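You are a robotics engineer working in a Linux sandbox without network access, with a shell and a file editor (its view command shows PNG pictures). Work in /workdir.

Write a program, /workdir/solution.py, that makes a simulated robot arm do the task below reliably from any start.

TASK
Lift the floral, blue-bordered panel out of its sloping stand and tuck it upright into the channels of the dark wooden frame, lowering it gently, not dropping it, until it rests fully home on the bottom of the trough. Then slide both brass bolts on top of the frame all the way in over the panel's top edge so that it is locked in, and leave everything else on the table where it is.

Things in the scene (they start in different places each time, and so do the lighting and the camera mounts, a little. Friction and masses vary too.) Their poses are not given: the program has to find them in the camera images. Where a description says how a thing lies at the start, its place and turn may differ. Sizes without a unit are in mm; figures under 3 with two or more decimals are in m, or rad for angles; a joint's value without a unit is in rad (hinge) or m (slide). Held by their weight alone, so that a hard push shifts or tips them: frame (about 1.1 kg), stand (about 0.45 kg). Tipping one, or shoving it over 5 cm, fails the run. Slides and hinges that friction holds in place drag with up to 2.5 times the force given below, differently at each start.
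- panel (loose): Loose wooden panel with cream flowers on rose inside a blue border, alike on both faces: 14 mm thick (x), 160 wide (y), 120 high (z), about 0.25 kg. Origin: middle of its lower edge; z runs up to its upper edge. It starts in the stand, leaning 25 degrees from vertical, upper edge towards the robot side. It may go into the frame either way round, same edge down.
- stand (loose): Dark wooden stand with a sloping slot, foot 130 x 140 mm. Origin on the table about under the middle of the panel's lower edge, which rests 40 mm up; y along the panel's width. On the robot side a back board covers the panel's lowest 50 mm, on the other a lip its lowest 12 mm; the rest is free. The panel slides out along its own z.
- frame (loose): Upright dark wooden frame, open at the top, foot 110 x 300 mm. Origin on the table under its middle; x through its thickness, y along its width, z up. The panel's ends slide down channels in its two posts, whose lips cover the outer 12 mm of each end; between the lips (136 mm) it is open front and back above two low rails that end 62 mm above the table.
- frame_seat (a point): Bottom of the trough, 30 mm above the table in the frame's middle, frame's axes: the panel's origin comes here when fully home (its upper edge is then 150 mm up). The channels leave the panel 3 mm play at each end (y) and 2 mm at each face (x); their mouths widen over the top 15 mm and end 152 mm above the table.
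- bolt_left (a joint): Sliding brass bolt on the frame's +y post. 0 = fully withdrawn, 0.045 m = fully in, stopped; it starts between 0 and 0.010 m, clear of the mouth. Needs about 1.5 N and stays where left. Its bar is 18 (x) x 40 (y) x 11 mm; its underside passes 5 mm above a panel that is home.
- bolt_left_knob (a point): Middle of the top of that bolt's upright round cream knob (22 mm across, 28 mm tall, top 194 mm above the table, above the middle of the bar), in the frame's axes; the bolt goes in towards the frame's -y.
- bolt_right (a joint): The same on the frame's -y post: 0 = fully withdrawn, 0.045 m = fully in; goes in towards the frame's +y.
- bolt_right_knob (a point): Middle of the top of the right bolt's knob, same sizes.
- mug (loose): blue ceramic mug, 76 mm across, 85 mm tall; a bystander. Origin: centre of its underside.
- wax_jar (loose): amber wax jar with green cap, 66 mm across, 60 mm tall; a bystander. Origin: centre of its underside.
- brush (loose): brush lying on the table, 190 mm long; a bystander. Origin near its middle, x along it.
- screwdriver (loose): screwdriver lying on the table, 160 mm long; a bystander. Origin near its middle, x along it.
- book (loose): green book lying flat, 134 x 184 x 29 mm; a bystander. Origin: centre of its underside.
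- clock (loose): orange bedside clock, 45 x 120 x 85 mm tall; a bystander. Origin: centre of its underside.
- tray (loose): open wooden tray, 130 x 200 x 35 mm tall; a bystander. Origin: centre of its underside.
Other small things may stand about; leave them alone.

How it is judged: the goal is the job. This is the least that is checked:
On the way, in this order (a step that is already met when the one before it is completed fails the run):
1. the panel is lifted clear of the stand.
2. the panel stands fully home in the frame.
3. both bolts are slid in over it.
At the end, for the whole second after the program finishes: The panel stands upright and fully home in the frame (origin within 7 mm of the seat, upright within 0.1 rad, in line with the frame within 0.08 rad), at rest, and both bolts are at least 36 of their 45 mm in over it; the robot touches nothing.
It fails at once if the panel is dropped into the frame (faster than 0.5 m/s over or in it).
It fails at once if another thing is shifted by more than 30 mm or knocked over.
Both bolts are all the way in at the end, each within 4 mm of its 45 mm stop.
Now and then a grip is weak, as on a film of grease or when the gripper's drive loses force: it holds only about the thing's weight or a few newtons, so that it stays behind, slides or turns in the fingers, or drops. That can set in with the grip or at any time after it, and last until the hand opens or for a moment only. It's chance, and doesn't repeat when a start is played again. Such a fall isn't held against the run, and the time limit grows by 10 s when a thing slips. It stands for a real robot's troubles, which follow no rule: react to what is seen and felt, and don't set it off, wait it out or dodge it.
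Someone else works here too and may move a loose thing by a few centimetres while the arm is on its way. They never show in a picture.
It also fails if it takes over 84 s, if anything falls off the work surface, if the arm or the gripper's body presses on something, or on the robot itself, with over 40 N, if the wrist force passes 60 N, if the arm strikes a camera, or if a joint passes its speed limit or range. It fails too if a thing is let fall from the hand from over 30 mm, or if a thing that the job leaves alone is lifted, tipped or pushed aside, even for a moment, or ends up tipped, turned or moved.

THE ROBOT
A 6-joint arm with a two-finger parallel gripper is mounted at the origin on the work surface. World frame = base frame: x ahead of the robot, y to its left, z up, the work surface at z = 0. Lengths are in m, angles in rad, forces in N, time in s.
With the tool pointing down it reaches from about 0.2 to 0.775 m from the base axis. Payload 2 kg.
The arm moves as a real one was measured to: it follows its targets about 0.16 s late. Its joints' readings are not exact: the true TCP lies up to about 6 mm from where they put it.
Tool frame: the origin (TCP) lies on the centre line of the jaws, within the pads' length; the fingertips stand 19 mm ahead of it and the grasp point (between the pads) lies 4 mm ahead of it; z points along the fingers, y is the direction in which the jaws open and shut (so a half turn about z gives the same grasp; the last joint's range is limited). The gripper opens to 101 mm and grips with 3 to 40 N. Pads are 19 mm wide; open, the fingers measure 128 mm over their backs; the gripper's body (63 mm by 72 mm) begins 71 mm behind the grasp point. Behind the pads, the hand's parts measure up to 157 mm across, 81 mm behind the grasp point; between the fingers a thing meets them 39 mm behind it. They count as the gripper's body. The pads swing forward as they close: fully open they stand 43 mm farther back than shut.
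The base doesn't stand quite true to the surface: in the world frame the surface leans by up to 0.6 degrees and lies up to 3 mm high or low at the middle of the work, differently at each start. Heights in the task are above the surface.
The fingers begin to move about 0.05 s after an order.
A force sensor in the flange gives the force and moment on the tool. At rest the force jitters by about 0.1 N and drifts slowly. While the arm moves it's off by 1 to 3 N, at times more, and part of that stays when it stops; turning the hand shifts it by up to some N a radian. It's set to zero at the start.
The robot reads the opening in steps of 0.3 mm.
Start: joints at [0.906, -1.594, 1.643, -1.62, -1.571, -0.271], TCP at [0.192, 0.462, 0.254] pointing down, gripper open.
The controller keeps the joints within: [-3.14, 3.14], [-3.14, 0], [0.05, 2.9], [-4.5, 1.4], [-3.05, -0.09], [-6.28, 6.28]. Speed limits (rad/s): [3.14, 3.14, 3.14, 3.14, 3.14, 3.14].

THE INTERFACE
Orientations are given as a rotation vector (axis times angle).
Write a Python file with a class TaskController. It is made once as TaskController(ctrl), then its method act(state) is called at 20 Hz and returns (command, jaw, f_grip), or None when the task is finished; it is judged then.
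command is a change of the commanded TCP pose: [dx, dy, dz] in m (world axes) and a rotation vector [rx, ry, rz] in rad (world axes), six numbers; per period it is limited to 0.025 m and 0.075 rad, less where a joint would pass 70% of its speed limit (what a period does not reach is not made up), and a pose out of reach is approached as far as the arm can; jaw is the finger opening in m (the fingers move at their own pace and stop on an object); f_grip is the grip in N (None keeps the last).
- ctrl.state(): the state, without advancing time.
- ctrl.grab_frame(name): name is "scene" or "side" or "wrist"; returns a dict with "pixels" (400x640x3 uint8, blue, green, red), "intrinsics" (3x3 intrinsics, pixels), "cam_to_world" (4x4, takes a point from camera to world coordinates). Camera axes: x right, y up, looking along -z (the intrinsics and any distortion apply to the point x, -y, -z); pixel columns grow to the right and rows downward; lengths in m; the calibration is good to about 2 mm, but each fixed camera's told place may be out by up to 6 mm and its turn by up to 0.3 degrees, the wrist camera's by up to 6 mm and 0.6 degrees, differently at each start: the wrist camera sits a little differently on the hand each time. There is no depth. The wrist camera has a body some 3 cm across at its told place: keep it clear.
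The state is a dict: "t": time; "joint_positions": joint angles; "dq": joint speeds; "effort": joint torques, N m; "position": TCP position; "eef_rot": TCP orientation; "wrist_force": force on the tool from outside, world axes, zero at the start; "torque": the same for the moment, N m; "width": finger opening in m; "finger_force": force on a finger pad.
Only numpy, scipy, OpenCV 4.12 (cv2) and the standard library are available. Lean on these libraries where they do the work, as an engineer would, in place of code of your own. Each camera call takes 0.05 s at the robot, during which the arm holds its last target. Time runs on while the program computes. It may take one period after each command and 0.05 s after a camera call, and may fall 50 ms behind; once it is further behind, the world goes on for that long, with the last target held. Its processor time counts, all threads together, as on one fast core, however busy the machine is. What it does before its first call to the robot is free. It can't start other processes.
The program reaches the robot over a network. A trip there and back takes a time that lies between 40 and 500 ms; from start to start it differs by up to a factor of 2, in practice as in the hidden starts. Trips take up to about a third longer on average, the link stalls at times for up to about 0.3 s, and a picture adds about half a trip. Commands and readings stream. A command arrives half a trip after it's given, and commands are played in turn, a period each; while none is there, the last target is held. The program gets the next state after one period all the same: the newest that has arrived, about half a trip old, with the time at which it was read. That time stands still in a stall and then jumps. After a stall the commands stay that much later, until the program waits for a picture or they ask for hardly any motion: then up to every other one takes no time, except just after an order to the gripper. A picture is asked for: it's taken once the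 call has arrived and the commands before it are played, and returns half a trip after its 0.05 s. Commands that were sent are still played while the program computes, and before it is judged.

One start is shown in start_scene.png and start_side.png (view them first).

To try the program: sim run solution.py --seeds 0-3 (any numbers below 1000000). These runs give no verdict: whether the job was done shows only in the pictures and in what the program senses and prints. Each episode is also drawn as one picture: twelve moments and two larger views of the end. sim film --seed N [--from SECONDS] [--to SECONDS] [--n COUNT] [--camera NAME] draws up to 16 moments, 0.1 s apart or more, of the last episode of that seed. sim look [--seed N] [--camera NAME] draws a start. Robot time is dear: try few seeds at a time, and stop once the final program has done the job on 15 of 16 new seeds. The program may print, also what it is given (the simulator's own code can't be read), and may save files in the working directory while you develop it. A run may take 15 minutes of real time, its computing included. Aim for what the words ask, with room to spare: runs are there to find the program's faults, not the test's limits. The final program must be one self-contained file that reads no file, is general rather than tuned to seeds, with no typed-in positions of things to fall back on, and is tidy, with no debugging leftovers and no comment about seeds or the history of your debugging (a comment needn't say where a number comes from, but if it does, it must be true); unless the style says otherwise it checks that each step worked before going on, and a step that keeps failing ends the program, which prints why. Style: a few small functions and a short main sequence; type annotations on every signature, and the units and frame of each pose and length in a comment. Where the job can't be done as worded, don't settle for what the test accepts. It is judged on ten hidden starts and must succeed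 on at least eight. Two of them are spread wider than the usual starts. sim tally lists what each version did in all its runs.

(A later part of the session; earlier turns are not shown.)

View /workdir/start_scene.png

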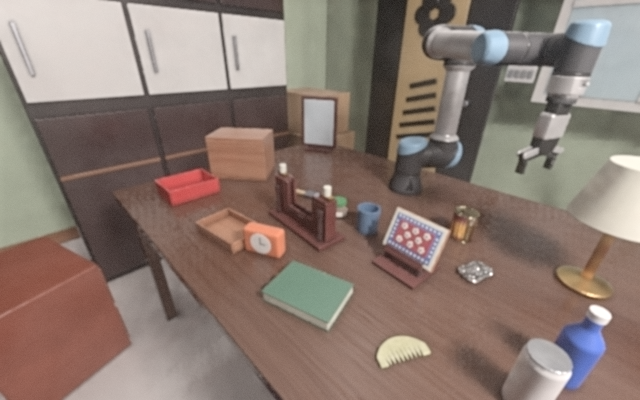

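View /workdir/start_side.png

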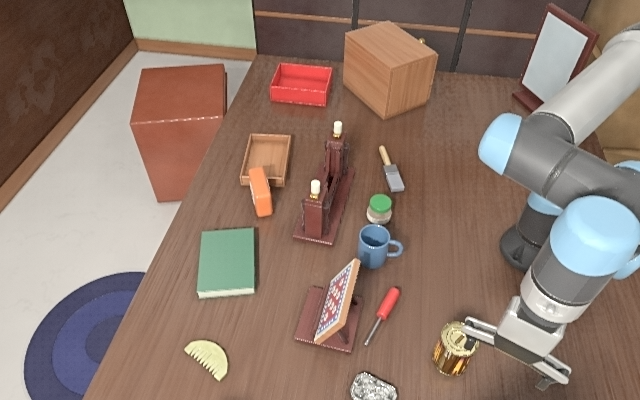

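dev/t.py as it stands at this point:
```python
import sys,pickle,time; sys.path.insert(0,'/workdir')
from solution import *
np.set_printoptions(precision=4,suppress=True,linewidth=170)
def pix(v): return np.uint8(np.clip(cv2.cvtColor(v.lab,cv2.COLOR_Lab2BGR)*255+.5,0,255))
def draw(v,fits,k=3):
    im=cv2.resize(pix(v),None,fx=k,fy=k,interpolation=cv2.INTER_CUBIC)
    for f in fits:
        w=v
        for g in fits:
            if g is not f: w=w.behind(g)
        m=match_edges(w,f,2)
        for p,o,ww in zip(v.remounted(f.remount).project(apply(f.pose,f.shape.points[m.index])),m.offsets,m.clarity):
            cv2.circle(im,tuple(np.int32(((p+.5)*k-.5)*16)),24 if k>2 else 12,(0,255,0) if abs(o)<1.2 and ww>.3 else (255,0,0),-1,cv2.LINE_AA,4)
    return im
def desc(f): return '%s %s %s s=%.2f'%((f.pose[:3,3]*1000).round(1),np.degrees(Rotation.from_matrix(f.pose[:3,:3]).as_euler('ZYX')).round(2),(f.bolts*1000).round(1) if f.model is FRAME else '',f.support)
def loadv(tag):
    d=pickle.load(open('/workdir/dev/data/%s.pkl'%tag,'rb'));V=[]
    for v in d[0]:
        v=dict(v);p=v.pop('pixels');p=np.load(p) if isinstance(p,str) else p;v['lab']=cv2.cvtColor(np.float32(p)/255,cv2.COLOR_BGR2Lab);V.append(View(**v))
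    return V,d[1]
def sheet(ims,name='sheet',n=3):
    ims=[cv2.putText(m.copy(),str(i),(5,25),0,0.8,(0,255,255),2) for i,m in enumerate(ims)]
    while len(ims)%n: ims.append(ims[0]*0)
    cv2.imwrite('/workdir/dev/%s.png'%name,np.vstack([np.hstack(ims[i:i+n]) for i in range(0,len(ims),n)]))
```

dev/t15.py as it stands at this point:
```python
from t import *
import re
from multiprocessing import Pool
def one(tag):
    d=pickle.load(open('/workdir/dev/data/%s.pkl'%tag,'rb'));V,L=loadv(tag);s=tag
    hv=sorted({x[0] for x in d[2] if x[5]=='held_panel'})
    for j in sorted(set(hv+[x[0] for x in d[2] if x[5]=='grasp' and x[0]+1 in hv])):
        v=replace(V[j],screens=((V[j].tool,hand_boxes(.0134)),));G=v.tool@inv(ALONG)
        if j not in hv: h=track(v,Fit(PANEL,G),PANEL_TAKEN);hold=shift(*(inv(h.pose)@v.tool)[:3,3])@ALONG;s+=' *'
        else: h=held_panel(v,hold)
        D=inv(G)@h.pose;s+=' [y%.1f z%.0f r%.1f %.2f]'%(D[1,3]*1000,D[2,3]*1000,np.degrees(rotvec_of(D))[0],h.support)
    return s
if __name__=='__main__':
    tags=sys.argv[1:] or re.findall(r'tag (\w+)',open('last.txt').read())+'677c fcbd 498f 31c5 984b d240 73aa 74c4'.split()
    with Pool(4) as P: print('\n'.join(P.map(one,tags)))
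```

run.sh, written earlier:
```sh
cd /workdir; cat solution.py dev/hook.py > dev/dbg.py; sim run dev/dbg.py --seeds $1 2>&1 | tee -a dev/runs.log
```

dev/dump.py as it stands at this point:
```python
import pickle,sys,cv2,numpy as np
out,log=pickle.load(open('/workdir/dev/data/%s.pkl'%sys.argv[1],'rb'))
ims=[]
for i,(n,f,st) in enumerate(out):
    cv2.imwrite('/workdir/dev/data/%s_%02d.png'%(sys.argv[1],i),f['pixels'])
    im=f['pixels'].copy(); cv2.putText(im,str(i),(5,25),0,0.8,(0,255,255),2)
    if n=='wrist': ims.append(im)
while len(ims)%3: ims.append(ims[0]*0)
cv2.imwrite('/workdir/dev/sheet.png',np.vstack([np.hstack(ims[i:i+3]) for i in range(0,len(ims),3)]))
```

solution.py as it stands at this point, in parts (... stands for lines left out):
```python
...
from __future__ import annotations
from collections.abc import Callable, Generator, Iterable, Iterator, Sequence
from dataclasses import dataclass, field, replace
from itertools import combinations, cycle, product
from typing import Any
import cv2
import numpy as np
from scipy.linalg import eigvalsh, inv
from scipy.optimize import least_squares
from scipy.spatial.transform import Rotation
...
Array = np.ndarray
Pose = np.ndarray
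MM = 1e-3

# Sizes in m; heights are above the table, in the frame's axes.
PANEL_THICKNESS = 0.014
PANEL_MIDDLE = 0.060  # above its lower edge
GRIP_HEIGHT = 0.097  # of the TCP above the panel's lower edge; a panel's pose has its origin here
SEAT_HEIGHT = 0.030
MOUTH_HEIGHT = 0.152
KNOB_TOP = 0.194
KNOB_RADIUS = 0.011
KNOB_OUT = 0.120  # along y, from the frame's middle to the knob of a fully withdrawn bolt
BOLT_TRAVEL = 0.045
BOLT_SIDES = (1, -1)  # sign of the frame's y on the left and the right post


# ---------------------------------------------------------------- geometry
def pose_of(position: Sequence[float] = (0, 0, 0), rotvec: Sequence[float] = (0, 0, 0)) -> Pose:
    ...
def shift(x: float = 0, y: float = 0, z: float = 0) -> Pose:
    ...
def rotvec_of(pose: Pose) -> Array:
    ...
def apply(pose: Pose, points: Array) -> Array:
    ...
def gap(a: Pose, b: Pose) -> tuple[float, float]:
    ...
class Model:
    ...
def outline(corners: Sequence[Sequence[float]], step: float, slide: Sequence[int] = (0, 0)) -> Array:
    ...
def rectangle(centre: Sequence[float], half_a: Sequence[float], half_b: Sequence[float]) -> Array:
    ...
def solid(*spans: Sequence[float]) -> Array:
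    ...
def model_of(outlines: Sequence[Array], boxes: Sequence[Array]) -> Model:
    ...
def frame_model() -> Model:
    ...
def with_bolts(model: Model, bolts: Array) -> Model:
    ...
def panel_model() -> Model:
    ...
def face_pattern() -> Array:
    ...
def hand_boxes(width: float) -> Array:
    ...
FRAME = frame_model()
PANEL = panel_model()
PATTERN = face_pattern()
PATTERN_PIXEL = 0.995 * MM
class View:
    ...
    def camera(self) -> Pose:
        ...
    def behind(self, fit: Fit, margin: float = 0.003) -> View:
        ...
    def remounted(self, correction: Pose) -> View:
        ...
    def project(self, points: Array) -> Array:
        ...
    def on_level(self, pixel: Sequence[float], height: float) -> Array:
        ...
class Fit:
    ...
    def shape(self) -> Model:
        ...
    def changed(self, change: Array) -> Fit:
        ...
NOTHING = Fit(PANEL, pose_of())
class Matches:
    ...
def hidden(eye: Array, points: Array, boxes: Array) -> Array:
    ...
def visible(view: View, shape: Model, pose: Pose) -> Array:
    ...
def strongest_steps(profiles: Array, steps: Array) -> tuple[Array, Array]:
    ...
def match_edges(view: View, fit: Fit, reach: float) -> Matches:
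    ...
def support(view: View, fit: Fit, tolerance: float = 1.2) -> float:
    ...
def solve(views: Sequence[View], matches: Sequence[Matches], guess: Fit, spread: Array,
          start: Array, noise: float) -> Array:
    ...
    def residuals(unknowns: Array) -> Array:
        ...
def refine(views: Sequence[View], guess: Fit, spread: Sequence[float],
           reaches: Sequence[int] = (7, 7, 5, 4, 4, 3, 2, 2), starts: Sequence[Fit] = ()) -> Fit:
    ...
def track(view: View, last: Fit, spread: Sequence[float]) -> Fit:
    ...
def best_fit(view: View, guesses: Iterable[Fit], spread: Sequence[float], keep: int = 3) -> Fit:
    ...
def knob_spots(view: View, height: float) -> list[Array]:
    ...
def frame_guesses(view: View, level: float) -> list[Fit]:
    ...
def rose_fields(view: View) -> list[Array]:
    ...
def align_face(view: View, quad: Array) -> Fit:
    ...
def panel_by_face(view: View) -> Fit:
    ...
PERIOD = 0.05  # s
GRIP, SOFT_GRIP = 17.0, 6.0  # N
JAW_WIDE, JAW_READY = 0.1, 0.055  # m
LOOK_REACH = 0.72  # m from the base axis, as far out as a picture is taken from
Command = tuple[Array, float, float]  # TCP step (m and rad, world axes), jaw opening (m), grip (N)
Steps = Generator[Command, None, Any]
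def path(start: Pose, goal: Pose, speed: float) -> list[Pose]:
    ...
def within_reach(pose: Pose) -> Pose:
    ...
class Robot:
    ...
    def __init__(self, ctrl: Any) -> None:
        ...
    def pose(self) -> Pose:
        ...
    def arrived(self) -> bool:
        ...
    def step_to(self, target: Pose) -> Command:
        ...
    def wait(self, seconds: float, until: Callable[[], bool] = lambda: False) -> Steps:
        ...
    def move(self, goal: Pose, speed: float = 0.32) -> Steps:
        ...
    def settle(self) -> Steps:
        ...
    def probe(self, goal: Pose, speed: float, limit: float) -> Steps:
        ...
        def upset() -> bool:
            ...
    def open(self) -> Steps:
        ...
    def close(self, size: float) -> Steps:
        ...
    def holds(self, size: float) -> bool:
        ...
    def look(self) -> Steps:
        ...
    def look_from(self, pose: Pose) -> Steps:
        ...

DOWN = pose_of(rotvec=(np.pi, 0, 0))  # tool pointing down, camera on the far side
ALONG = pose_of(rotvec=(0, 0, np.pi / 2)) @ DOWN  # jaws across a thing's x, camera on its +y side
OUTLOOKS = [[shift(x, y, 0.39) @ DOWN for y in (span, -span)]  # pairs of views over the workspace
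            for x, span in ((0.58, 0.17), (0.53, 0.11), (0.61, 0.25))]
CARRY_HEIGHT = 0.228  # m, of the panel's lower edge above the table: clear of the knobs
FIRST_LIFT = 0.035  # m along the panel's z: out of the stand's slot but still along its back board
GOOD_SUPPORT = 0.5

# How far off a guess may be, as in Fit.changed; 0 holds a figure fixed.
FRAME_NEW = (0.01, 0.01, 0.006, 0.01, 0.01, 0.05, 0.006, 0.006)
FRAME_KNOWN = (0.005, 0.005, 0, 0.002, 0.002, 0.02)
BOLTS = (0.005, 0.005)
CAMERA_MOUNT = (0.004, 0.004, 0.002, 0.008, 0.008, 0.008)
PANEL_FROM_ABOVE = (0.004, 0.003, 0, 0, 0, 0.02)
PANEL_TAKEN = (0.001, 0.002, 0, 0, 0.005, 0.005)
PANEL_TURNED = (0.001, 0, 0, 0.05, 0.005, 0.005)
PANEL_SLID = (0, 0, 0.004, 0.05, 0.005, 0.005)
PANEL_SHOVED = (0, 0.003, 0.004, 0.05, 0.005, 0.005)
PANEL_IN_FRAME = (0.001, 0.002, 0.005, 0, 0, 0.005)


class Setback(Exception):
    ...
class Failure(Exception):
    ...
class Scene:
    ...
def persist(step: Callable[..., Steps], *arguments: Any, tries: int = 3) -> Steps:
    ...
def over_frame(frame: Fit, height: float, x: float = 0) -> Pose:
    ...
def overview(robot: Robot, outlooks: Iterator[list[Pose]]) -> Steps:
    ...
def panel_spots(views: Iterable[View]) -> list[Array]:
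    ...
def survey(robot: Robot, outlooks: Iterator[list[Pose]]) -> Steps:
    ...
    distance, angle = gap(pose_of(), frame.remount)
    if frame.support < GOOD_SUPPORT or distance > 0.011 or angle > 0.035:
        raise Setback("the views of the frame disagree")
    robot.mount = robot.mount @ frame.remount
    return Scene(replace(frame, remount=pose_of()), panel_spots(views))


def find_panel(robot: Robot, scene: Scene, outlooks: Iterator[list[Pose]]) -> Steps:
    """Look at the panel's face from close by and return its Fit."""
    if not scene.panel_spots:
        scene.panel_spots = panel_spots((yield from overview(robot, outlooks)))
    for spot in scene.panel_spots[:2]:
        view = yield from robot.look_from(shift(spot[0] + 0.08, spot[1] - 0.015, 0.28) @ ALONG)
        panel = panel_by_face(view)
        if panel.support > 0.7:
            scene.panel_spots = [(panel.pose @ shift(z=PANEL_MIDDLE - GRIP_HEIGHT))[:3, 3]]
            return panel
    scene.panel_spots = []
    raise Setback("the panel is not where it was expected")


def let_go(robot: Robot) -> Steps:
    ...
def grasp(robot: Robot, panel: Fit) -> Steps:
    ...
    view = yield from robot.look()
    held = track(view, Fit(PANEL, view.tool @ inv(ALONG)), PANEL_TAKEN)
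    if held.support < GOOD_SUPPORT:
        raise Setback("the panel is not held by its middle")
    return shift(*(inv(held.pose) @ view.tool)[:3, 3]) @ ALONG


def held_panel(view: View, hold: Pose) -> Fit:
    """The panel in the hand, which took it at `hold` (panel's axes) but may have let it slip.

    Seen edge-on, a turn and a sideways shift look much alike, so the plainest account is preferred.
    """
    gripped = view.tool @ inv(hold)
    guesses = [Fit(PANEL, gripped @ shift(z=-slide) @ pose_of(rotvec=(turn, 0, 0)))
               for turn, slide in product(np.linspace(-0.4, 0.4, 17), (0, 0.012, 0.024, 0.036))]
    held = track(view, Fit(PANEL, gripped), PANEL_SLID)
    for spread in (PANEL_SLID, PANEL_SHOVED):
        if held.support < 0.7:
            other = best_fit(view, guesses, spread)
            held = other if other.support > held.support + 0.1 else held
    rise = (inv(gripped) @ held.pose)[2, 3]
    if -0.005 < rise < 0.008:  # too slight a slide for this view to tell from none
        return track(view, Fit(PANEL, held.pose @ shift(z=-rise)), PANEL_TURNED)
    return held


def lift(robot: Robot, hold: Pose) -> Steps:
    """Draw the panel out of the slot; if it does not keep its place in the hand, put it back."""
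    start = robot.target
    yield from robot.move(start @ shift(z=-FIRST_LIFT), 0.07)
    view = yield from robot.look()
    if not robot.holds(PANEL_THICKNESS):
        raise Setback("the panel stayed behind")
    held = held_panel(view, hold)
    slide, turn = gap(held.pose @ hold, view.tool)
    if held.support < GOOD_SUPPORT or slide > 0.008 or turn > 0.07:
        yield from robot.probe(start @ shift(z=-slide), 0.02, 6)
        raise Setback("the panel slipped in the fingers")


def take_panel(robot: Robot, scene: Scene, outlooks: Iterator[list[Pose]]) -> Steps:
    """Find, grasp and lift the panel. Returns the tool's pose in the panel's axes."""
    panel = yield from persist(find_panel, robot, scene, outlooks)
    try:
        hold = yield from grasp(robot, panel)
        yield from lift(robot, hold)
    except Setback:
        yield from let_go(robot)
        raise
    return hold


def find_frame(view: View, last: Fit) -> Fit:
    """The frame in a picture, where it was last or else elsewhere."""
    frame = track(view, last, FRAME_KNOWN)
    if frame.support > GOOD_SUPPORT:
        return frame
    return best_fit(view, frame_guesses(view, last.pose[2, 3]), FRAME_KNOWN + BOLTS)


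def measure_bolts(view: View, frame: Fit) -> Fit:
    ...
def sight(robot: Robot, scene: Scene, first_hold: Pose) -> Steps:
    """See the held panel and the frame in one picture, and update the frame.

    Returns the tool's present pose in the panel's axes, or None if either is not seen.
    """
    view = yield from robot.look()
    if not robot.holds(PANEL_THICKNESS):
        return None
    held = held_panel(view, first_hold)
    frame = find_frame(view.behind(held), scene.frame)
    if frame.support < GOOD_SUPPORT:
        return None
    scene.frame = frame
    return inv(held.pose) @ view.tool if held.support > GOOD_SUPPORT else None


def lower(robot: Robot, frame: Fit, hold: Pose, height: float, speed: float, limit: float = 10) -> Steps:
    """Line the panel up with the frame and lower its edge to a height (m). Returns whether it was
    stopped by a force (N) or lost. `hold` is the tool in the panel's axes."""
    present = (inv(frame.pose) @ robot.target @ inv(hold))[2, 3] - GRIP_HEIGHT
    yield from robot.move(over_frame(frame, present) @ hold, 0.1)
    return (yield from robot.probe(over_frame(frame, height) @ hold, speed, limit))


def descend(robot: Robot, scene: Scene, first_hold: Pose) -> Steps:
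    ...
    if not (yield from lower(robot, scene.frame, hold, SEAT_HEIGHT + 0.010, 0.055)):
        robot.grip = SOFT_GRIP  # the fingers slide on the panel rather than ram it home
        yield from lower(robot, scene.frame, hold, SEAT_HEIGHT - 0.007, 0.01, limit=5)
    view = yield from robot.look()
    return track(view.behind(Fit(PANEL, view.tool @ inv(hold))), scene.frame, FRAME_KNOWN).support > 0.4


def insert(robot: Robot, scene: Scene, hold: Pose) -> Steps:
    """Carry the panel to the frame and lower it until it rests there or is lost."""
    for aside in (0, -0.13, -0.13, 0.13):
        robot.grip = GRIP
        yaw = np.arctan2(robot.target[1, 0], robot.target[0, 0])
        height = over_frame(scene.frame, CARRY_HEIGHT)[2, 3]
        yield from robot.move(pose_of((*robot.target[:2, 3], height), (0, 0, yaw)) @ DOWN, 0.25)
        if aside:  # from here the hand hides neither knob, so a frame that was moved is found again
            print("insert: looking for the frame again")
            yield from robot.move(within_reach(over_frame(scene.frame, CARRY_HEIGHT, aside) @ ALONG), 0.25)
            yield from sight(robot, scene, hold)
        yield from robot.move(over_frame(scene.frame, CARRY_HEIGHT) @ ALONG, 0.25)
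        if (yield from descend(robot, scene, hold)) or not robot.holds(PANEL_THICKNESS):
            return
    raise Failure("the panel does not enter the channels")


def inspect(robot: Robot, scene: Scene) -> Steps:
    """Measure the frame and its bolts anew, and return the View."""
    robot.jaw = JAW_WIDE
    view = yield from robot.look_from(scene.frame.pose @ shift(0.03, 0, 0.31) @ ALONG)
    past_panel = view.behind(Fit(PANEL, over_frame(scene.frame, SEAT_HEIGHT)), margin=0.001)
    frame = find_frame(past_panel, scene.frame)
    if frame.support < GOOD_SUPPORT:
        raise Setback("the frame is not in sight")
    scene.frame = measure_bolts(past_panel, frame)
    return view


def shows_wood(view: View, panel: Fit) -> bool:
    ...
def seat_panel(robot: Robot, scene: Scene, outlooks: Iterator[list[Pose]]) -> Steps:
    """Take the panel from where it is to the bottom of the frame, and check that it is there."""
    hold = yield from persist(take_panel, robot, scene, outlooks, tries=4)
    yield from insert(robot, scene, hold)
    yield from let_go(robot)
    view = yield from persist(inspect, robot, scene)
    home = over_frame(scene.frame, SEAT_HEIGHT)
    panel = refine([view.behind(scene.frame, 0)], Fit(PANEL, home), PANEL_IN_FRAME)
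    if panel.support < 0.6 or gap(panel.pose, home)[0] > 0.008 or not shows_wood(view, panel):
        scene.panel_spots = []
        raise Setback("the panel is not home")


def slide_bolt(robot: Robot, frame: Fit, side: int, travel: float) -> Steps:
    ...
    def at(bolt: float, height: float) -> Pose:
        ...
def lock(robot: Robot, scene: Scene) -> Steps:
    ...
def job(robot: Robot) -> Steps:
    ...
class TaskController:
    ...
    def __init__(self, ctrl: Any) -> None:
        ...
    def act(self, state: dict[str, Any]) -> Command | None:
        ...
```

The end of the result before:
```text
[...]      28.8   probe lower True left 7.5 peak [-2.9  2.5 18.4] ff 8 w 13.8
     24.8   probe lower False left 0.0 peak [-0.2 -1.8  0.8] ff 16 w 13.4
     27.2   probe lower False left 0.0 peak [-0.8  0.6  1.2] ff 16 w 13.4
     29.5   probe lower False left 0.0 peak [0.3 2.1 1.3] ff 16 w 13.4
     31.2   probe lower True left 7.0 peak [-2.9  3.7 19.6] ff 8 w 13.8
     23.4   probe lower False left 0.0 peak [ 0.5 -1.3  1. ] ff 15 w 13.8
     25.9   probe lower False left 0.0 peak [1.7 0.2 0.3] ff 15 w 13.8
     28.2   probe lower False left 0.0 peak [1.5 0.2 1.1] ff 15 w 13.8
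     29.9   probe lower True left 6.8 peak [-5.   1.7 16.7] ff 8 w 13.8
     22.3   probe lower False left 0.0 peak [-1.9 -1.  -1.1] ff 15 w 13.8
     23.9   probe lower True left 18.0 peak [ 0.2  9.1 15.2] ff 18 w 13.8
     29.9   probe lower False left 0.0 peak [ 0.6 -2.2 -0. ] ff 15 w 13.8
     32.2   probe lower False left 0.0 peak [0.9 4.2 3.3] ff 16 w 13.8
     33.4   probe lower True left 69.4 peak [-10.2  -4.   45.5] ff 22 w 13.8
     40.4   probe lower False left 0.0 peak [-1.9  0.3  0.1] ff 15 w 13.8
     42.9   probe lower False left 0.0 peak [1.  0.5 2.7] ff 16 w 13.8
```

```bash
cd /workdir/dev && cat > t17.py <<'E'
from t import *
import re,glob
from multiprocessing import Pool
SP=(0.004,0.003,0.002,0.005,0.005,0.02);TK=(0.001,0.002,0,0.001,0.005,0.005)
def one(tag):
  try:
    d=pickle.load(open('/workdir/dev/data/%s.pkl'%tag,'rb'));V,L=loadv(tag);s=tag
    hv=sorted({x[0] for x in d[2] if x[5]=='held_panel'})
    for x in d[2]:
        j=x[0];v=V[j]
        if x[5]=='find_panel': P=x[2]
        if x[5]=='grasp' and j+1 in hv:
            G=v.tool@inv(ALONG)
            h=track(v,Fit(PANEL,G),TK);D=inv(G)@h.pose;s+=' ref %.2f y%.1f r%.1f'%(h.support,D[1,3]*1000,np.degrees(rotvec_of(D))[0])
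            s+=' false '+' '.join('%.2f'%track(v,Fit(PANEL,G@shift(y=y)),TK).support for y in(-.03,-.015,.015,.03))
            D=inv(pre.pose)@h.pose;s+=' pre-ref %s'%(D[:3,3]*1000).round(1)
        elif x[5]=='grasp':
            pre=refine([v],Fit(PANEL,P),SP);s+=' pre %.2f %s'%(pre.support,((inv(P)@pre.pose)[:3,3]*1000).round(1))
            s+=' false '+' '.join('%.2f'%(f.support if gap(f.pose,pre.pose)[0]>.004 else 0) for f in [refine([v],Fit(PANEL,shift(*(P[:2,:2]/np.linalg.norm(P[:2,:2],axis=0))@[r*np.cos(a),r*np.sin(a)])@P),SP) for a in np.arange(8)*np.pi/4 for r in (.022,)])
    return s
  except Exception as e: return tag+repr(e)
if __name__=='__main__':
    tags=sys.argv[1:] or re.findall(r'tag (\w+)',open('runs.log').read())[-20:]
    with Pool(4) as P: print('\n'.join(P.map(one,tags)))
E
python3 t17.py
```

```text
677c pre 0.93 [ 3.6 -0.9  4.7] false 0.45 0.15 0.19 0.41 0.46 0.49 0.16 0.52 ref 0.94 y-0.3 r0.3 false 0.18 0.15 0.01 0.67 pre-ref [-0.2 -0.9 -4.4]
fcbd pre 0.93 [1.8 1.2 9.6] false 0.77 0.58 0.01 0.24 0.40 0.35 0.12 0.52 ref 0.88 y0.4 r0.1 false 0.10 0.15 0.00 0.00 pre-ref [ 0.1 -0.3 -9.4]
498f pre 0.88 [1.4 2.2 3.1] false 0.44 0.00 0.00 0.32 0.30 0.27 0.08 0.50 ref 0.89 y-0.3 r0.3 false 0.06 0.05 0.01 0.05 pre-ref [-0.1 -0.4 -2.9]
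31c5 pre 0.93 [1.9 1.2 1.2] false 0.73 0.10 0.16 0.16 0.40 0.66 0.06 0.36 ref 0.92 y0.2 r0.1 false 0.04 0.07 0.00 0.00 pre-ref [-0.1 -0.  -1. ]
984b pre 0.89 [ 1.5  0.8 10.1] false 0.74 0.17 0.01 0.64 0.43 0.33 0.18 0.57 ref 0.95 y0.1 r0.1 false 0.25 0.25 0.00 0.02 pre-ref [-0.  -0.5 -9.8]
70c1UnpicklingError('pickle data was truncated')
d240 pre 0.93 [3.  0.  8.7] false 0.44 0.04 0.14 0.21 0.45 0.61 0.17 0.71 ref 0.91 y-0.1 r0.2 false 0.20 0.18 0.00 0.01 pre-ref [-0.2 -1.  -8.5]
73aa pre 0.89 [2.3 0.8 8. ] false 0.81 0.13 0.01 0.02 0.42 0.43 0.15 0.58 ref 0.92 y-0.0 r0.1 false 0.18 0.17 0.00 0.00 pre-ref [ 0.3 -0.6 -7.9]
89db pre 0.89 [ 0.1 -0.3  1.6] false 0.77 0.07 0.00 0.04 0.41 0.46 0.12 0.58 ref 0.87 y0.2 r0.0 false 0.04 0.21 0.00 0.00 pre-ref [ 1.5 -0.2 -1.4]
8aee pre 0.92 [1.1 1.4 9.9] false 0.79 0.09 0.01 0.03 0.45 0.36 0.22 0.49 ref 0.83 y-0.3 r0.0 false 0.16 0.23 0.01 0.03 pre-ref [-0.6 -0.6 -9.7]
6736 pre 0.94 [ 1.9 -0.9  6.9] false 0.43 0.17 0.13 0.05 0.43 0.43 0.23 0.50 ref 0.90 y-0.2 r0.0 false 0.21 0.21 0.04 0.00 pre-ref [ 0.2 -0.8 -6.7]
dfa3 pre 0.94 [0.4 1.3 9.4] false 0.81 0.19 0.01 0.02 0.43 0.33 0.12 0.54 ref 0.88 y0.0 r0.0 false 0.25 0.28 0.00 0.00 pre-ref [-0.1 -0.  -9.3]
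f5a1 pre 0.85 [ 1.8 -0.2  4.9] false 0.44 0.00 0.00 0.30 0.48 0.40 0.25 0.50 ref 0.78 y0.5 r-0.0 false 0.27 0.14 0.01 0.01 pre-ref [ 0.3  0.1 -4.7]
486b pre 0.86 [1.9 0.7 2. ] false 0.47 0.07 0.55 0.02 0.46 0.62 0.07 0.58 ref 0.89 y0.3 r0.1 false 0.05 0.05 0.00 0.00 pre-ref [-0.1  0.  -1.9]
5db0 pre 0.90 [1.7 0.3 5.1] false 0.45 0.10 0.08 0.01 0.44 0.64 0.25 0.62 ref 0.90 y0.0 r0.1 false 0.17 0.16 0.00 0.00 pre-ref [ 0.3 -0.5 -4.9]
db88 pre 0.78 [ 2.9  0.5 20.5] false 0.70 0.36 0.00 0.02 0.48 0.73 0.41 0.55 ref 0.88 y0.1 r0.0 false 0.28 0.29 0.00 0.00 pre-ref [  0.4  -0.8 -20.2]
029c pre 0.91 [ 2.8 -0.4  6.7] false 0.44 0.11 0.13 0.02 0.42 0.67 0.15 0.73 ref 0.95 y0.3 r0.2 false 0.17 0.23 0.00 0.01 pre-ref [-0.2 -0.3 -6.3]
753f pre 0.91 [1.1 1.5 8.2] false 0.46 0.06 0.12 0.01 0.43 0.62 0.18 0.61 ref 0.84 y0.4 r0.0 false 0.15 0.15 0.00 0.01 pre-ref [-0.2 -0.3 -8. ]
bc0a pre 0.69 [ 1.5 -0.3 -0.6] false 0.90 0.35 0.01 0.07 0.50 0.46 0.01 0.33 ref 0.82 y0.3 r0.0 false 0.02 0.16 0.02 0.02 pre-ref [2.7 0.2 0.9]
342f pre 0.95 [ 1.9  1.1 11.1] false 0.89 0.32 0.01 0.00 0.42 0.73 0.12 0.54 ref 0.95 y0.3 r0.4 false 0.18 0.37 0.00 0.00 pre-ref [  0.1  -0.4 -11. ]
```

```bash
cd /workdir && cp solution.py dev/v4a.py && python3 - <<'E'
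s=open('solution.py').read()
def rep(a,b):
    global s
    assert s.count(a)==1,a
    s=s.replace(a,b)
rep("GOOD_SUPPORT = 0.5\n","""GOOD_SUPPORT = 0.45  # enough to confirm a thing where it is expected
SURE_SUPPORT = 0.6  # enough to believe it anywhere else

# Stages of the way down: the height (m) of the panel's lower edge at the end of each, speed (m/s), grip (N).
DESCENT = ((KNOB_TOP + 0.006, 0.07, GRIP),
           (BAR_TOP + 0.005, 0.05, GRIP),
           (MOUTH_HEIGHT + 0.005, 0.03, GRIP),
           (MOUTH_HEIGHT - 0.020, 0.015, GRIP),
           (SEAT_HEIGHT + 0.010, 0.055, SOFT_GRIP))  # the panel gives in the fingers rather than jams
""")
rep("KNOB_TOP = 0.194\n","BAR_TOP = 0.166\nKNOB_TOP = 0.194\n")
rep("PANEL_TAKEN = (0.001, 0.002, 0, 0, 0.005, 0.005)","PANEL_TAKEN = (0.001, 0.002, 0, 0.001, 0.005, 0.005)")
rep('''    """The frame in a picture, where it was last or else elsewhere."""
    frame = track(view, last, FRAME_KNOWN)
    if frame.support > GOOD_SUPPORT:
        return frame
    return best_fit(view, frame_guesses(view, last.pose[2, 3]), FRAME_KNOWN + BOLTS)
''','''    """The frame in a picture, where it was last or else elsewhere; None if it is not seen."""
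    frame = track(view, last, FRAME_KNOWN)
    if frame.support > GOOD_SUPPORT:
        return frame
    frame = best_fit(view, frame_guesses(view, last.pose[2, 3]), FRAME_KNOWN + BOLTS)
    return frame if frame.support > SURE_SUPPORT else None
''')
rep("def find_frame(view: View, last: Fit) -> Fit:","def find_frame(view: View, last: Fit) -> Fit | None:")
rep('''    held = held_panel(view, first_hold)
    frame = find_frame(view.behind(held), scene.frame)
    if frame.support < GOOD_SUPPORT:
''','''    held = held_panel(view.behind(scene.frame, margin=0.001), first_hold)
    frame = find_frame(view.behind(held), scene.frame)
    if frame is None:
''')
rep('''    frame = find_frame(past_panel, scene.frame)
    if frame.support < GOOD_SUPPORT:
''','''    frame = find_frame(past_panel, scene.frame)
    if frame is None:
''')
a=s.index("def lower(");b=s.index("def insert(")
s=s[:a]+'''def edge_height(robot: Robot, frame: Fit, hold: Pose) -> float:
    """Height (m) above the table of the held panel's lower edge. `hold` is the tool in its axes."""
    return (inv(frame.pose) @ robot.target @ inv(hold) @ shift(z=-GRIP_HEIGHT))[2, 3]


def lower(robot: Robot, frame: Fit, hold: Pose, height: float, speed: float) -> Steps:
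    """Line the panel up with the frame and lower its edge to a height (m) at a speed (m/s).

    Returns whether it got there. `hold` is the tool in the panel's axes.
    """
    lined_up = over_frame(frame, edge_height(robot, frame, hold)) @ hold
    if height < KNOB_TOP and gap(robot.target, lined_up)[0] > 0.008:  # no room down here for that
        return False
    yield from robot.move(lined_up, 0.1)
    return not (yield from robot.probe(over_frame(frame, height) @ hold, speed, 7))


def descend(robot: Robot, scene: Scene, first_hold: Pose) -> Steps:
    """Lower the panel into the frame, looking before each stage. Returns whether it rests there."""
    for height, speed, robot.grip in DESCENT:
        hold = yield from sight(robot, scene, first_hold)
        if hold is None or not (yield from lower(robot, scene.frame, hold, height, speed)):
            return False
    frame = scene.frame
    yield from robot.probe(over_frame(frame, SEAT_HEIGHT - 0.007) @ hold, 0.01, 5)
    seen = (yield from sight(robot, scene, first_hold)) is not None
    return seen and gap(frame.pose, scene.frame.pose)[0] < 0.008


'''+s[b:]
rep("if panel.support < 0.6 or","if panel.support < SURE_SUPPORT or")
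open('solution.py','w').write(s)
E
cd dev && python3 t15.py
```

```text
89db * [y0.2 z-0 r0.0 0.87] [y0.2 z-0 r-0.0 0.84] [y0.2 z-0 r0.0 0.75] [y0.2 z-0 r-0.0 0.80] [y0.2 z-0 r0.0 0.68] [y0.2 z-0 r0.0 0.73] [y0.2 z-0 r0.1 0.66]
8aee * [y-0.3 z-0 r0.0 0.83] [y-0.3 z-0 r0.3 0.86] [y-0.3 z0 r0.4 0.91] [y-0.3 z0 r0.4 0.91]
6736 * [y-0.2 z0 r0.0 0.90] [y-0.2 z-0 r0.2 0.94] [y-0.2 z-0 r0.3 0.95] [y-0.2 z-0 r0.2 0.93]
dfa3 * [y0.0 z0 r0.0 0.88] [y0.1 z-0 r0.3 0.94] [y0.1 z-0 r0.4 0.90] [y0.1 z-0 r0.3 0.84] [y0.1 z-0 r0.4 0.75] [y0.1 z-0 r0.4 0.95] [y0.1 z-0 r0.4 0.90]
f5a1 * [y0.5 z0 r-0.0 0.78] [y0.5 z-0 r-0.1 0.82] [y0.5 z-0 r-0.0 0.90] [y0.5 z-0 r-0.0 0.89]
486b * [y0.3 z0 r0.1 0.89] [y0.3 z0 r0.4 0.84] [y0.3 z0 r0.4 0.87] [y0.3 z0 r0.4 0.88]
5db0 * [y0.0 z0 r0.1 0.90] [y0.1 z-0 r0.3 0.90] [y0.0 z-0 r0.4 0.95] [y0.0 z-0 r0.4 0.95]
db88 * [y0.1 z0 r0.0 0.88] [y0.2 z-0 r0.2 0.68] [y0.2 z-0 r0.3 0.61] [y0.2 z-0 r0.3 0.61]
029c * [y0.3 z-0 r0.2 0.95] [y0.3 z-0 r0.6 0.95] [y0.3 z0 r0.6 0.95] [y0.3 z0 r0.6 0.95]
753f * [y0.4 z0 r0.0 0.84] [y0.4 z-0 r0.2 0.84] [y0.4 z-0 r0.2 0.84] [y0.4 z-0 r0.2 0.85]
bc0a * [y0.3 z-0 r0.0 0.82] [y0.3 z-0 r0.1 0.81] [y0.3 z-0 r0.3 0.78] [y0.3 z-0 r0.2 0.74]
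342f * [y0.3 z0 r0.4 0.95] [y0.3 z-0 r0.7 0.90] [y0.3 z-0 r0.8 0.93] [y0.3 z-0 r0.8 0.95] [y0.4 z-0 r-6.6 0.89] [y0.4 z-0 r-6.4 0.90] [y0.3 z-0 r-6.7 0.89] [y0.5 z0 r-15.7 0.89] [y0.4 z0 r-15.7 0.88] [y0.2 z0 r-16.3 0.89]
677c * [y-0.3 z-0 r0.3 0.94] [y-0.3 z0 r0.5 0.94] [y-0.3 z0 r0.5 0.95] [y-0.3 z0 r0.5 0.95]
fcbd * [y0.4 z-0 r0.1 0.88] [y0.5 z-0 r0.4 0.86] [y0.5 z-0 r0.4 0.91] [y0.5 z-0 r0.4 0.90] [y0.4 z-0 r0.3 0.86] [y0.5 z-0 r0.4 0.92] [y0.5 z-0 r0.4 0.91]
498f * [y-0.3 z-0 r0.3 0.89] [y-0.3 z0 r0.6 0.88] [y-0.3 z0 r0.6 0.88] [y-0.2 z0 r0.6 0.85]
31c5 * [y0.2 z-0 r0.1 0.92] [y0.2 z0 r0.4 0.92] [y0.8 z0 r0.1 0.84] [y0.3 z0 r0.4 0.70] [y0.2 z0 r0.4 0.81] [y1.0 z0 r0.1 0.84] [y1.0 z0 r0.1 0.85]
984b * [y0.1 z-0 r0.1 0.95] [y0.1 z-0 r0.4 0.95] [y0.1 z0 r0.5 0.95] [y0.1 z0 r0.5 0.95]
d240 * [y-0.1 z0 r0.2 0.91] [y-0.1 z-0 r0.5 0.93] [y-0.1 z0 r0.6 0.89] [y-0.1 z0 r0.6 0.88]
73aa * [y-0.0 z0 r0.1 0.92] [y-0.0 z-0 r0.3 0.90] [y-0.0 z-0 r0.3 0.95] [y-0.0 z-0 r0.3 0.95] [y-0.0 z-0 r0.3 0.92] [y-0.0 z-0 r0.3 0.95] [y-0.0 z-0 r0.3 0.95]
74c4 * [y-0.3 z0 r-0.0 0.93] [y-0.3 z-32 r0.1 0.87] * [y-0.5 z-0 r-0.0 0.82] [y-0.5 z-0 r0.0 0.78] [y-0.5 z-0 r0.2 0.88]
```

```bash
cd /workdir && python3 - <<'E'
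s=open('solution.py').read()
s=s.replace('''    for height, speed, robot.grip in DESCENT:
        hold =''','''    for height, speed, grip in DESCENT:
        robot.grip = grip
        hold =''')
open('solution.py','w').write(s)
E
cat > dev/hook2.py <<'E'

_lower=lower;_done=[0]
def lower(robot,frame,hold,height,speed):
    if abs(height-(MOUTH_HEIGHT-.02))<1e-6 and not _done[0]:
        _done[0]=1;k=int(_TAG[0],16)%4
        off=[(0,.013),(0,-.013),(.012,.012),(.016,0)][k];print('FAULT',off)
        frame=replace(frame,pose=frame.pose@shift(*off))
        yield from robot.move(over_frame(frame,edge_height(robot,frame,hold))@hold,0.1)
    return (yield from _lower(robot,frame,hold,height,speed))
E
bash dev/run.sh 31 > dev/last.txt; cut -c1-200 dev/last.txt; cat solution.py dev/hook.py dev/hook2.py > dev/dbg.py; sim run dev/dbg.py --seeds 32-34 2>&1 | tee -a dev/runs.log > dev/last.txt;  grep -v -E "genexpr|survey|slide_bolt" dev/last.txt | cut -c1-200
```

```text
seed 31: ran (60.11 s, 3.4 s of it while the program computed)
  peaks (forces smoothed over 0.04 s; joint_speed as a share of its limit): {'wrist_N': 19.09, 'joint_speed': 0.36}; upsets: ['frame was moved 18 mm at 24.6 s']
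  printed:
      0.0 tag 4a58 t0 0.1917
      5.1   v1 <genexpr> F [536.7 231.1   3.8] [-6.7 -0.5 -0.1] [3.6 7.6] s=0.94
      5.1   v1 <genexpr> F [578.5  66.5  -5. ] [20.4 -0.   1.4] [47.3 51.8] s=0.40
      8.5   v2 survey F [536.8 231.1   4.1] [-6.7 -0.5 -0.1] [3.8 7.6] s=0.93
      8.5   v2 survey F [532.9 233.6  -3.3] [-6.8 -0.6 -0.2] [3.6 6.3] s=0.91
      8.5   v2 survey F [543.2 242.5   2.4] [-6.5 -1.4 -0.1] [4.4 5.5] s=0.84
      8.5   v2 survey F [534.6 240.9   4.6] [-7.  -0.8  0.3] [4.2 6.2] s=0.85 mount [-4.1 -5.2 -1.6] [0.59 0.25 0.47]
     11.0   v3 find_panel P [575.1 -40.9 131.7] [-24.9 -25.3   0.2]  s=0.92
     13.2   v4 grasp P [576.9 -40.9 132.4] [-24.3 -25.3  -0.1]  s=0.60
     14.5   probe grasp False left 0.0 peak [ 0.8 -0.  -1.1] ff 0 w 55.0
     15.7   v5 grasp P [ 0.3  0.  -0. ] [-0.4 -0.7  0.2]  s=0.91
     16.9   v6 held_panel P [ 0.3  0.  -0.3] [-0.3 -0.7  0.5]  s=0.90
     16.9   v6 held_panel P [ 0.3  0.  -0. ] [-0.4 -0.7  0.5]  s=0.90
     20.5   v7 held_panel P [ 0.3  0.  -0.9] [-0.5 -0.7  0.5]  s=0.93
     20.5   v7 held_panel P [ 0.3  0.  -0. ] [-0.6 -0.7  0.5]  s=0.95
     20.5   v7 find_frame F [534.2 240.9   4.6] [-7.1 -0.7  0.3] [4.2 6.2] s=0.93
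     21.6   probe lower False left 0.0 peak [ 1.3  1.1 -0. ] ff 15 w 13.8
     22.1   v8 held_panel P [ 0.3  0.  -1. ] [-0.5 -0.7  0.5]  s=0.90
     22.1   v8 held_panel P [ 0.2  0.  -0. ] [-0.6 -0.7  0.4]  s=0.90
     22.1   v8 find_frame F [534.2 240.7   4.6] [-7.  -0.6  0.2] [4.2 6.2] s=0.89
     23.3   probe lower False left 0.0 peak [1.2 0.5 0.3] ff 15 w 13.8
     23.8   v9 held_panel P [ 0.3  0.  -1.1] [-0.4 -0.7  0.5]  s=0.90
     23.8   v9 held_panel P [ 0.3  0.  -0. ] [-0.6 -0.7  0.5]  s=0.95
     23.8   v9 find_frame F [534.4 240.7   4.6] [-7.  -0.6  0.2] [4.2 6.2] s=0.93
     24.8   probe lower False left 0.0 peak [-1.1  0.8  1.3] ff 15 w 13.8
     25.3   v10 held_panel P [ 0.3  0.  -0.7] [-0.4 -0.6  0.4]  s=0.90
     25.3   v10 held_panel P [ 0.1  0.  -0. ] [-0.6 -0.6  0.4]  s=0.95
     25.3   v10 find_frame F [531.7 240.2   4.6] [-7.7 -0.6  0.2] [4.2 6.2] s=0.22
     25.3   v10 find_frame F [526.7 295.2   4.6] [-6.7 -0.5  0. ] [46.3 43.9] s=0.61
     26.2 insert: looking for the frame again
     27.8   v11 held_panel P [0.3 0.  0.1] [-0.4 -0.7  0.6]  s=0.95
     27.8   v11 held_panel P [ 0.3  0.  -0. ] [-0.4 -0.7  0.6]  s=0.93
     27.8   v11 find_frame F [528.  294.3   4.6] [-7.2 -0.9 -0.1] [46.3 43.9] s=0.25
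     27.8   v11 find_frame F [523.  254.    4.6] [-7.2 -0.9  0.2] [4.5 5.7] s=0.84
     29.7   v12 held_panel P [ 0.3  0.  -1.1] [-0.4 -0.7  0.5]  s=0.90
     29.7   v12 held_panel P [ 0.3  0.  -0. ] [-0.6 -0.7  0.5]  s=0.95
     29.7   v12 find_frame F [521.7 254.1   4.6] [-7.3 -0.8  0.2] [4.5 5.7] s=0.95
     30.9   probe lower False left 0.0 peak [ 0.6 -1.4  0.2] ff 15 w 13.8
     31.4   v13 held_panel P [ 0.3  0.  -1.1] [-0.4 -0.7  0.4]  s=0.90
     31.4   v13 held_panel P [ 0.2  0.  -0. ] [-0.6 -0.7  0.4]  s=0.90
     31.4   v13 find_frame F [521.7 253.8   4.6] [-7.1 -0.7  0.2] [4.5 5.7] s=0.89
     32.6   probe lower False left 0.0 peak [ 1.1 -1.  -0.7] ff 15 w 13.8
     33.1   v14 held_panel P [ 0.3  0.  -0.9] [-0.5 -0.7  0.5]  s=0.90
     33.1   v14 held_panel P [ 0.2  0.  -0. ] [-0.6 -0.7  0.5]  s=0.95
     33.1   v14 find_frame F [521.9 253.8   4.6] [-7.1 -0.7  0.2] [4.5 5.7] s=0.91
     34.0   probe lower False left 0.0 peak [ 1.1  0.8 -0.7] ff 15 w 13.8
     34.6   v15 held_panel P [ 0.3  0.  -0.7] [-0.5 -0.7  0.5]  s=0.90
     34.6   v15 held_panel P [ 0.2  0.  -0. ] [-0.6 -0.7  0.4]  s=0.90
     34.6   v15 find_frame F [521.9 253.6   4.6] [-7.1 -0.7  0.1] [4.5 5.7] s=0.93
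     36.7   probe lower False left 0.0 peak [-0.2 -1.9 -1.2] ff 15 w 13.8
     37.2   v16 held_panel P [ 0.3  0.  -0.4] [-0.5 -0.7  0.4]  s=0.85
     37.2   v16 held_panel P [ 0.2  0.  -0. ] [-0.6 -0.7  0.4]  s=0.85
     37.2   v16 find_frame F [521.8 253.5   4.6] [-7.  -0.6  0.1] [4.5 5.7] s=0.93
     39.5   probe lower False left 0.0 peak [-1.6 -0.5  0.3] ff 6 w 13.8
     41.0   probe descend True left 7.1 peak [-3.5 -3.2 17.4] ff 8 w 13.8
     41.5   v17 held_panel P [0.3 0.  0.2] [-0.4 -0.7  1.4]  s=0.76
     41.5   v17 held_panel P [ 0.1  0.  -0. ] [-0.6 -0.8  1.5]  s=0.78
     41.5   v17 find_frame F [522.  254.1   4.6] [-7.1 -0.6  0.4] [4.5 5.7] s=0.75
     43.8   v18 find_frame F [521.5 254.3   4.6] [-6.9 -0.6  0.3] [4.5 5.7] s=0.86
     43.8   v18 measure_bolts F [521.5 254.2   4.6] [-6.9 -0.6  0.3] [4.3 6.2] s=0.85
     43.8   v18 seat_panel P [-1.6 -0.5  1.7] [-0.6  0.   0. ]  s=0.85
     46.4   probe slide_bolt False left 0.0 peak [-1.1 -1.5 -0.6] ff 0 w 55.0
     49.5   probe slide_bolt False left 0.0 peak [-2.9 -0.2  9. ] ff 17 w 21.0
     53.0   probe slide_bolt False left 0.0 peak [ 0.3 -1.   1.1] ff 0 w 55.0
     56.3   probe slide_bolt False left 0.0 peak [-6.7 -5.2 15. ] ff 18 w 21.0
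     58.5   v19 find_frame F [521.3 254.2   4.6] [-6.8 -0.6  0.2] [45. 45.] s=0.88
     58.5   v19 measure_bolts F [521.3 254.1   4.6] [-6.8 -0.6  0.1] [45.1 45. ] s=0.88
     58.5 Done: the panel is home and both bolts are in.
seed 31 drawn, picture: /workdir/pics/film_44_31.png
1 run
seed 32: ran (66.25 s, 2.62 s of it while the program computed)
  peaks (forces smoothed over 0.04 s; joint_speed as a share of its limit): {'wrist_N': 16.03, 'joint_speed': 0.32}
  printed:
      0.0 tag 2145 t0 0.275
     11.8   v3 find_panel P [ 528.4 -204.3  133.4] [  6.5 -24.7  -0.3]  s=0.95
     14.1   v4 grasp P [ 528.4 -205.1  133.4] [  7.3 -24.7  -0.6]  s=0.76
     15.5   probe grasp False left 0.0 peak [-2.3  0.  -0. ] ff 0 w 55.0
     16.9   v5 grasp P [ 0.  -0.2  0. ] [-0.7 -1.   0. ]  s=0.92
     18.3   v6 held_panel P [ 0.  -0.2  2.4] [-0.8 -0.9  0.1]  s=0.89
     18.3   v6 held_panel P [-0.1 -0.2 -0. ] [-0.8 -1.   0.1]  s=0.92
     22.6   v7 held_panel P [ 0.  -0.2  2.8] [-0.9 -0.9  0.2]  s=0.90
     22.6   v7 held_panel P [ 0.2 -0.2  0. ] [-0.7 -0.8  0.1]  s=0.95
     22.6   v7 find_frame F [612.7 227.8   5.5] [ 9.3 -0.5 -0.3] [7.5 9.3] s=0.78
     23.8   probe lower False left 0.0 peak [0.  0.9 2.1] ff 16 w 13.4
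     24.4   v8 held_panel P [ 0.  -0.2  2.8] [-0.8 -0.9  0.1]  s=0.94
     24.4   v8 held_panel P [ 0.2 -0.2  0. ] [-0.7 -0.8  0.1]  s=0.95
     24.4   v8 find_frame F [612.6 227.8   5.5] [ 9.4 -0.4 -0.2] [7.5 9.3] s=0.88
     25.6   probe lower False left 0.0 peak [1.9 0.9 0.4] ff 16 w 13.4
     26.3   v9 held_panel P [ 0.  -0.2  2.6] [-0.8 -0.9  0.1]  s=0.95
     26.3   v9 held_panel P [ 0.2 -0.2  0. ] [-0.7 -0.8  0.1]  s=0.95
     26.3   v9 find_frame F [612.8 227.8   5.5] [ 9.5 -0.4 -0.2] [7.5 9.3] s=0.90
     27.4   probe lower False left 0.0 peak [ 1.2 -0.4 -0.8] ff 16 w 13.4
     28.1   v10 held_panel P [ 0.  -0.2  2.5] [-0.8 -0.9  0.1]  s=0.95
     28.1   v10 held_panel P [ 0.3 -0.2  0. ] [-0.7 -0.9  0.1]  s=0.95
     28.1   v10 find_frame F [612.6 227.8   5.5] [ 9.4 -0.4 -0.2] [7.5 9.3] s=0.90
     28.1 FAULT (0, -0.013)
     29.3   probe lower True left 23.3 peak [-1.4  4.3  7.7] ff 17 w 13.4
     29.8 insert: looking for the frame again
     31.6   v11 held_panel P [ 0.  -0.2 -0.3] [-0.6 -0.2 -2.4]  s=0.89
     31.6   v11 held_panel P [ 0.1 -0.1 -0. ] [-0.7 -0.2 -2.4]  s=0.90
     31.6   v11 find_frame F [614.9 222.5   5.5] [ 9.3 -0.7 -0.3] [7.5 9.3] s=0.78
     33.3   v12 held_panel P [ 0.  -0.2 -0.4] [-0.7 -0.3 -2.4]  s=0.90
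     33.3   v12 held_panel P [ 0.  -0.1 -0. ] [-0.7 -0.3 -2.4]  s=0.90
     33.3   v12 find_frame F [613.5 222.6   5.5] [ 9.3 -0.6 -0.3] [7.5 9.3] s=0.86
     34.7   probe lower False left 0.0 peak [ 1.2  0.3 -0.4] ff 16 w 13.4
     35.3   v13 held_panel P [ 0.  -0.2  3. ] [-0.7 -0.5 -2.3]  s=0.90
     35.3   v13 held_panel P [ 0.1 -0.3  0. ] [-0.7 -0.5 -2.4]  s=0.95
     35.3   v13 find_frame F [613.3 222.8   5.5] [ 9.5 -0.4 -0.2] [7.5 9.3] s=0.86
     36.7   probe lower False left 0.0 peak [ 1.4  0.9 -0.4] ff 16 w 13.4
     37.4   v14 held_panel P [ 0.  -0.2  2.6] [-0.7 -0.6 -2.3]  s=0.95
     37.4   v14 held_panel P [ 0.2 -0.3  0. ] [-0.7 -0.5 -2.4]  s=0.90
     37.4   v14 find_frame F [613.4 222.6   5.5] [ 9.5 -0.4 -0.2] [7.5 9.3] s=0.91
     38.5   probe lower False left 0.0 peak [-0.8 -0.5  0.3] ff 16 w 13.4
     39.1   v15 held_panel P [ 0.  -0.2  2.5] [-0.7 -0.6 -2.4]  s=0.90
     39.1   v15 held_panel P [ 0.2 -0.3  0. ] [-0.7 -0.5 -2.4]  s=0.90
     39.1   v15 find_frame F [613.4 222.6   5.5] [ 9.5 -0.4 -0.2] [7.5 9.3] s=0.90
     41.6   probe lower False left 0.0 peak [0.6 1.3 0.3] ff 16 w 13.4
     42.2   v16 held_panel P [ 0.  -0.2  3.3] [-0.7 -0.6 -2.4]  s=0.95
     42.2   v16 held_panel P [ 0.1 -0.3  0. ] [-0.7 -0.5 -2.5]  s=0.91
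     42.2   v16 find_frame F [613.5 222.5   5.5] [ 9.6 -0.4 -0.2] [7.5 9.3] s=0.91
     44.6   probe lower False left 0.0 peak [-0.9  0.7  0.9] ff 6 w 13.8
     46.1   probe descend True left 8.0 peak [-3.4 -1.4 17.5] ff 8 w 13.8
     46.7   v17 held_panel P [ 0.  -0.2  5.9] [-0.9 -0.4 -2.6]  s=0.77
     46.7   v17 held_panel P [-0.1 -0.4  0. ] [-0.8 -0.5 -2.1]  s=0.68
     46.7   v17 find_frame F [613.8 223.4   5.5] [ 9.8 -0.4 -0. ] [7.5 9.3] s=0.74
     49.3   v18 find_frame F [612.7 222.8   5.5] [ 9.5 -0.4 -0.1] [7.5 9.3] s=0.64
     49.3   v18 measure_bolts F [612.7 223.    5.5] [ 9.5 -0.4 -0. ] [7.5 6.9] s=0.76
     49.3   v18 seat_panel P [-1.8 -0.1  2. ] [-0.1  0.   0. ]  s=0.87
     64.7   v19 find_frame F [612.2 223.3   5.5] [ 9.5 -0.3 -0.1] [45. 45.] s=0.85
     64.7   v19 measure_bolts F [612.2 223.4   5.5] [ 9.5 -0.3 -0.2] [45.2 44.1] s=0.86
     64.7 Done: the panel is home and both bolts are in.
seed 33: ran (29.52 s, 1.61 s of it while the program computed)
  peaks (forces smoothed over 0.04 s; joint_speed as a share of its limit): {'wrist_N': 0.96, 'joint_speed': 0.45}
  printed:
      0.0 tag fb6e t0 0.2417
     11.6   v3 find_panel P [0. 0. 0.] [0. 0. 0.]  s=0.00
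     11.6 find_panel: the panel is not where it was expected
     18.4   v6 find_panel P [0. 0. 0.] [0. 0. 0.]  s=0.00
     18.4 find_panel: the panel is not where it was expected
     26.1   v9 find_panel P [623.1 111.5  75.8] [150.8 -25.  -80.2]  s=0.16
     28.1   v10 find_panel P [0. 0. 0.] [0. 0. 0.]  s=0.00
     28.1 find_panel: the panel is not where it was expected
     28.1 Stopped: find_panel failed 3 times.
seed 34: stopped at 22.87 s: the force at the wrist passed 60 N (22.87 s, 1.53 s of it while the program computed)
  peaks (forces smoothed over 0.04 s; joint_speed as a share of its limit): {'wrist_N': 78.98, 'joint_speed': 0.52}
  printed:
      0.0 tag d4fd t0 0.3083
     14.0 find_panel: the panel is not where it was expected
seed 32 drawn, picture: /workdir/pics/film_47_32.png
seed 33 drawn, picture: /workdir/pics/film_47_33.png
seed 34 drawn, picture: /workdir/pics/film_47_34.png
3 run
```

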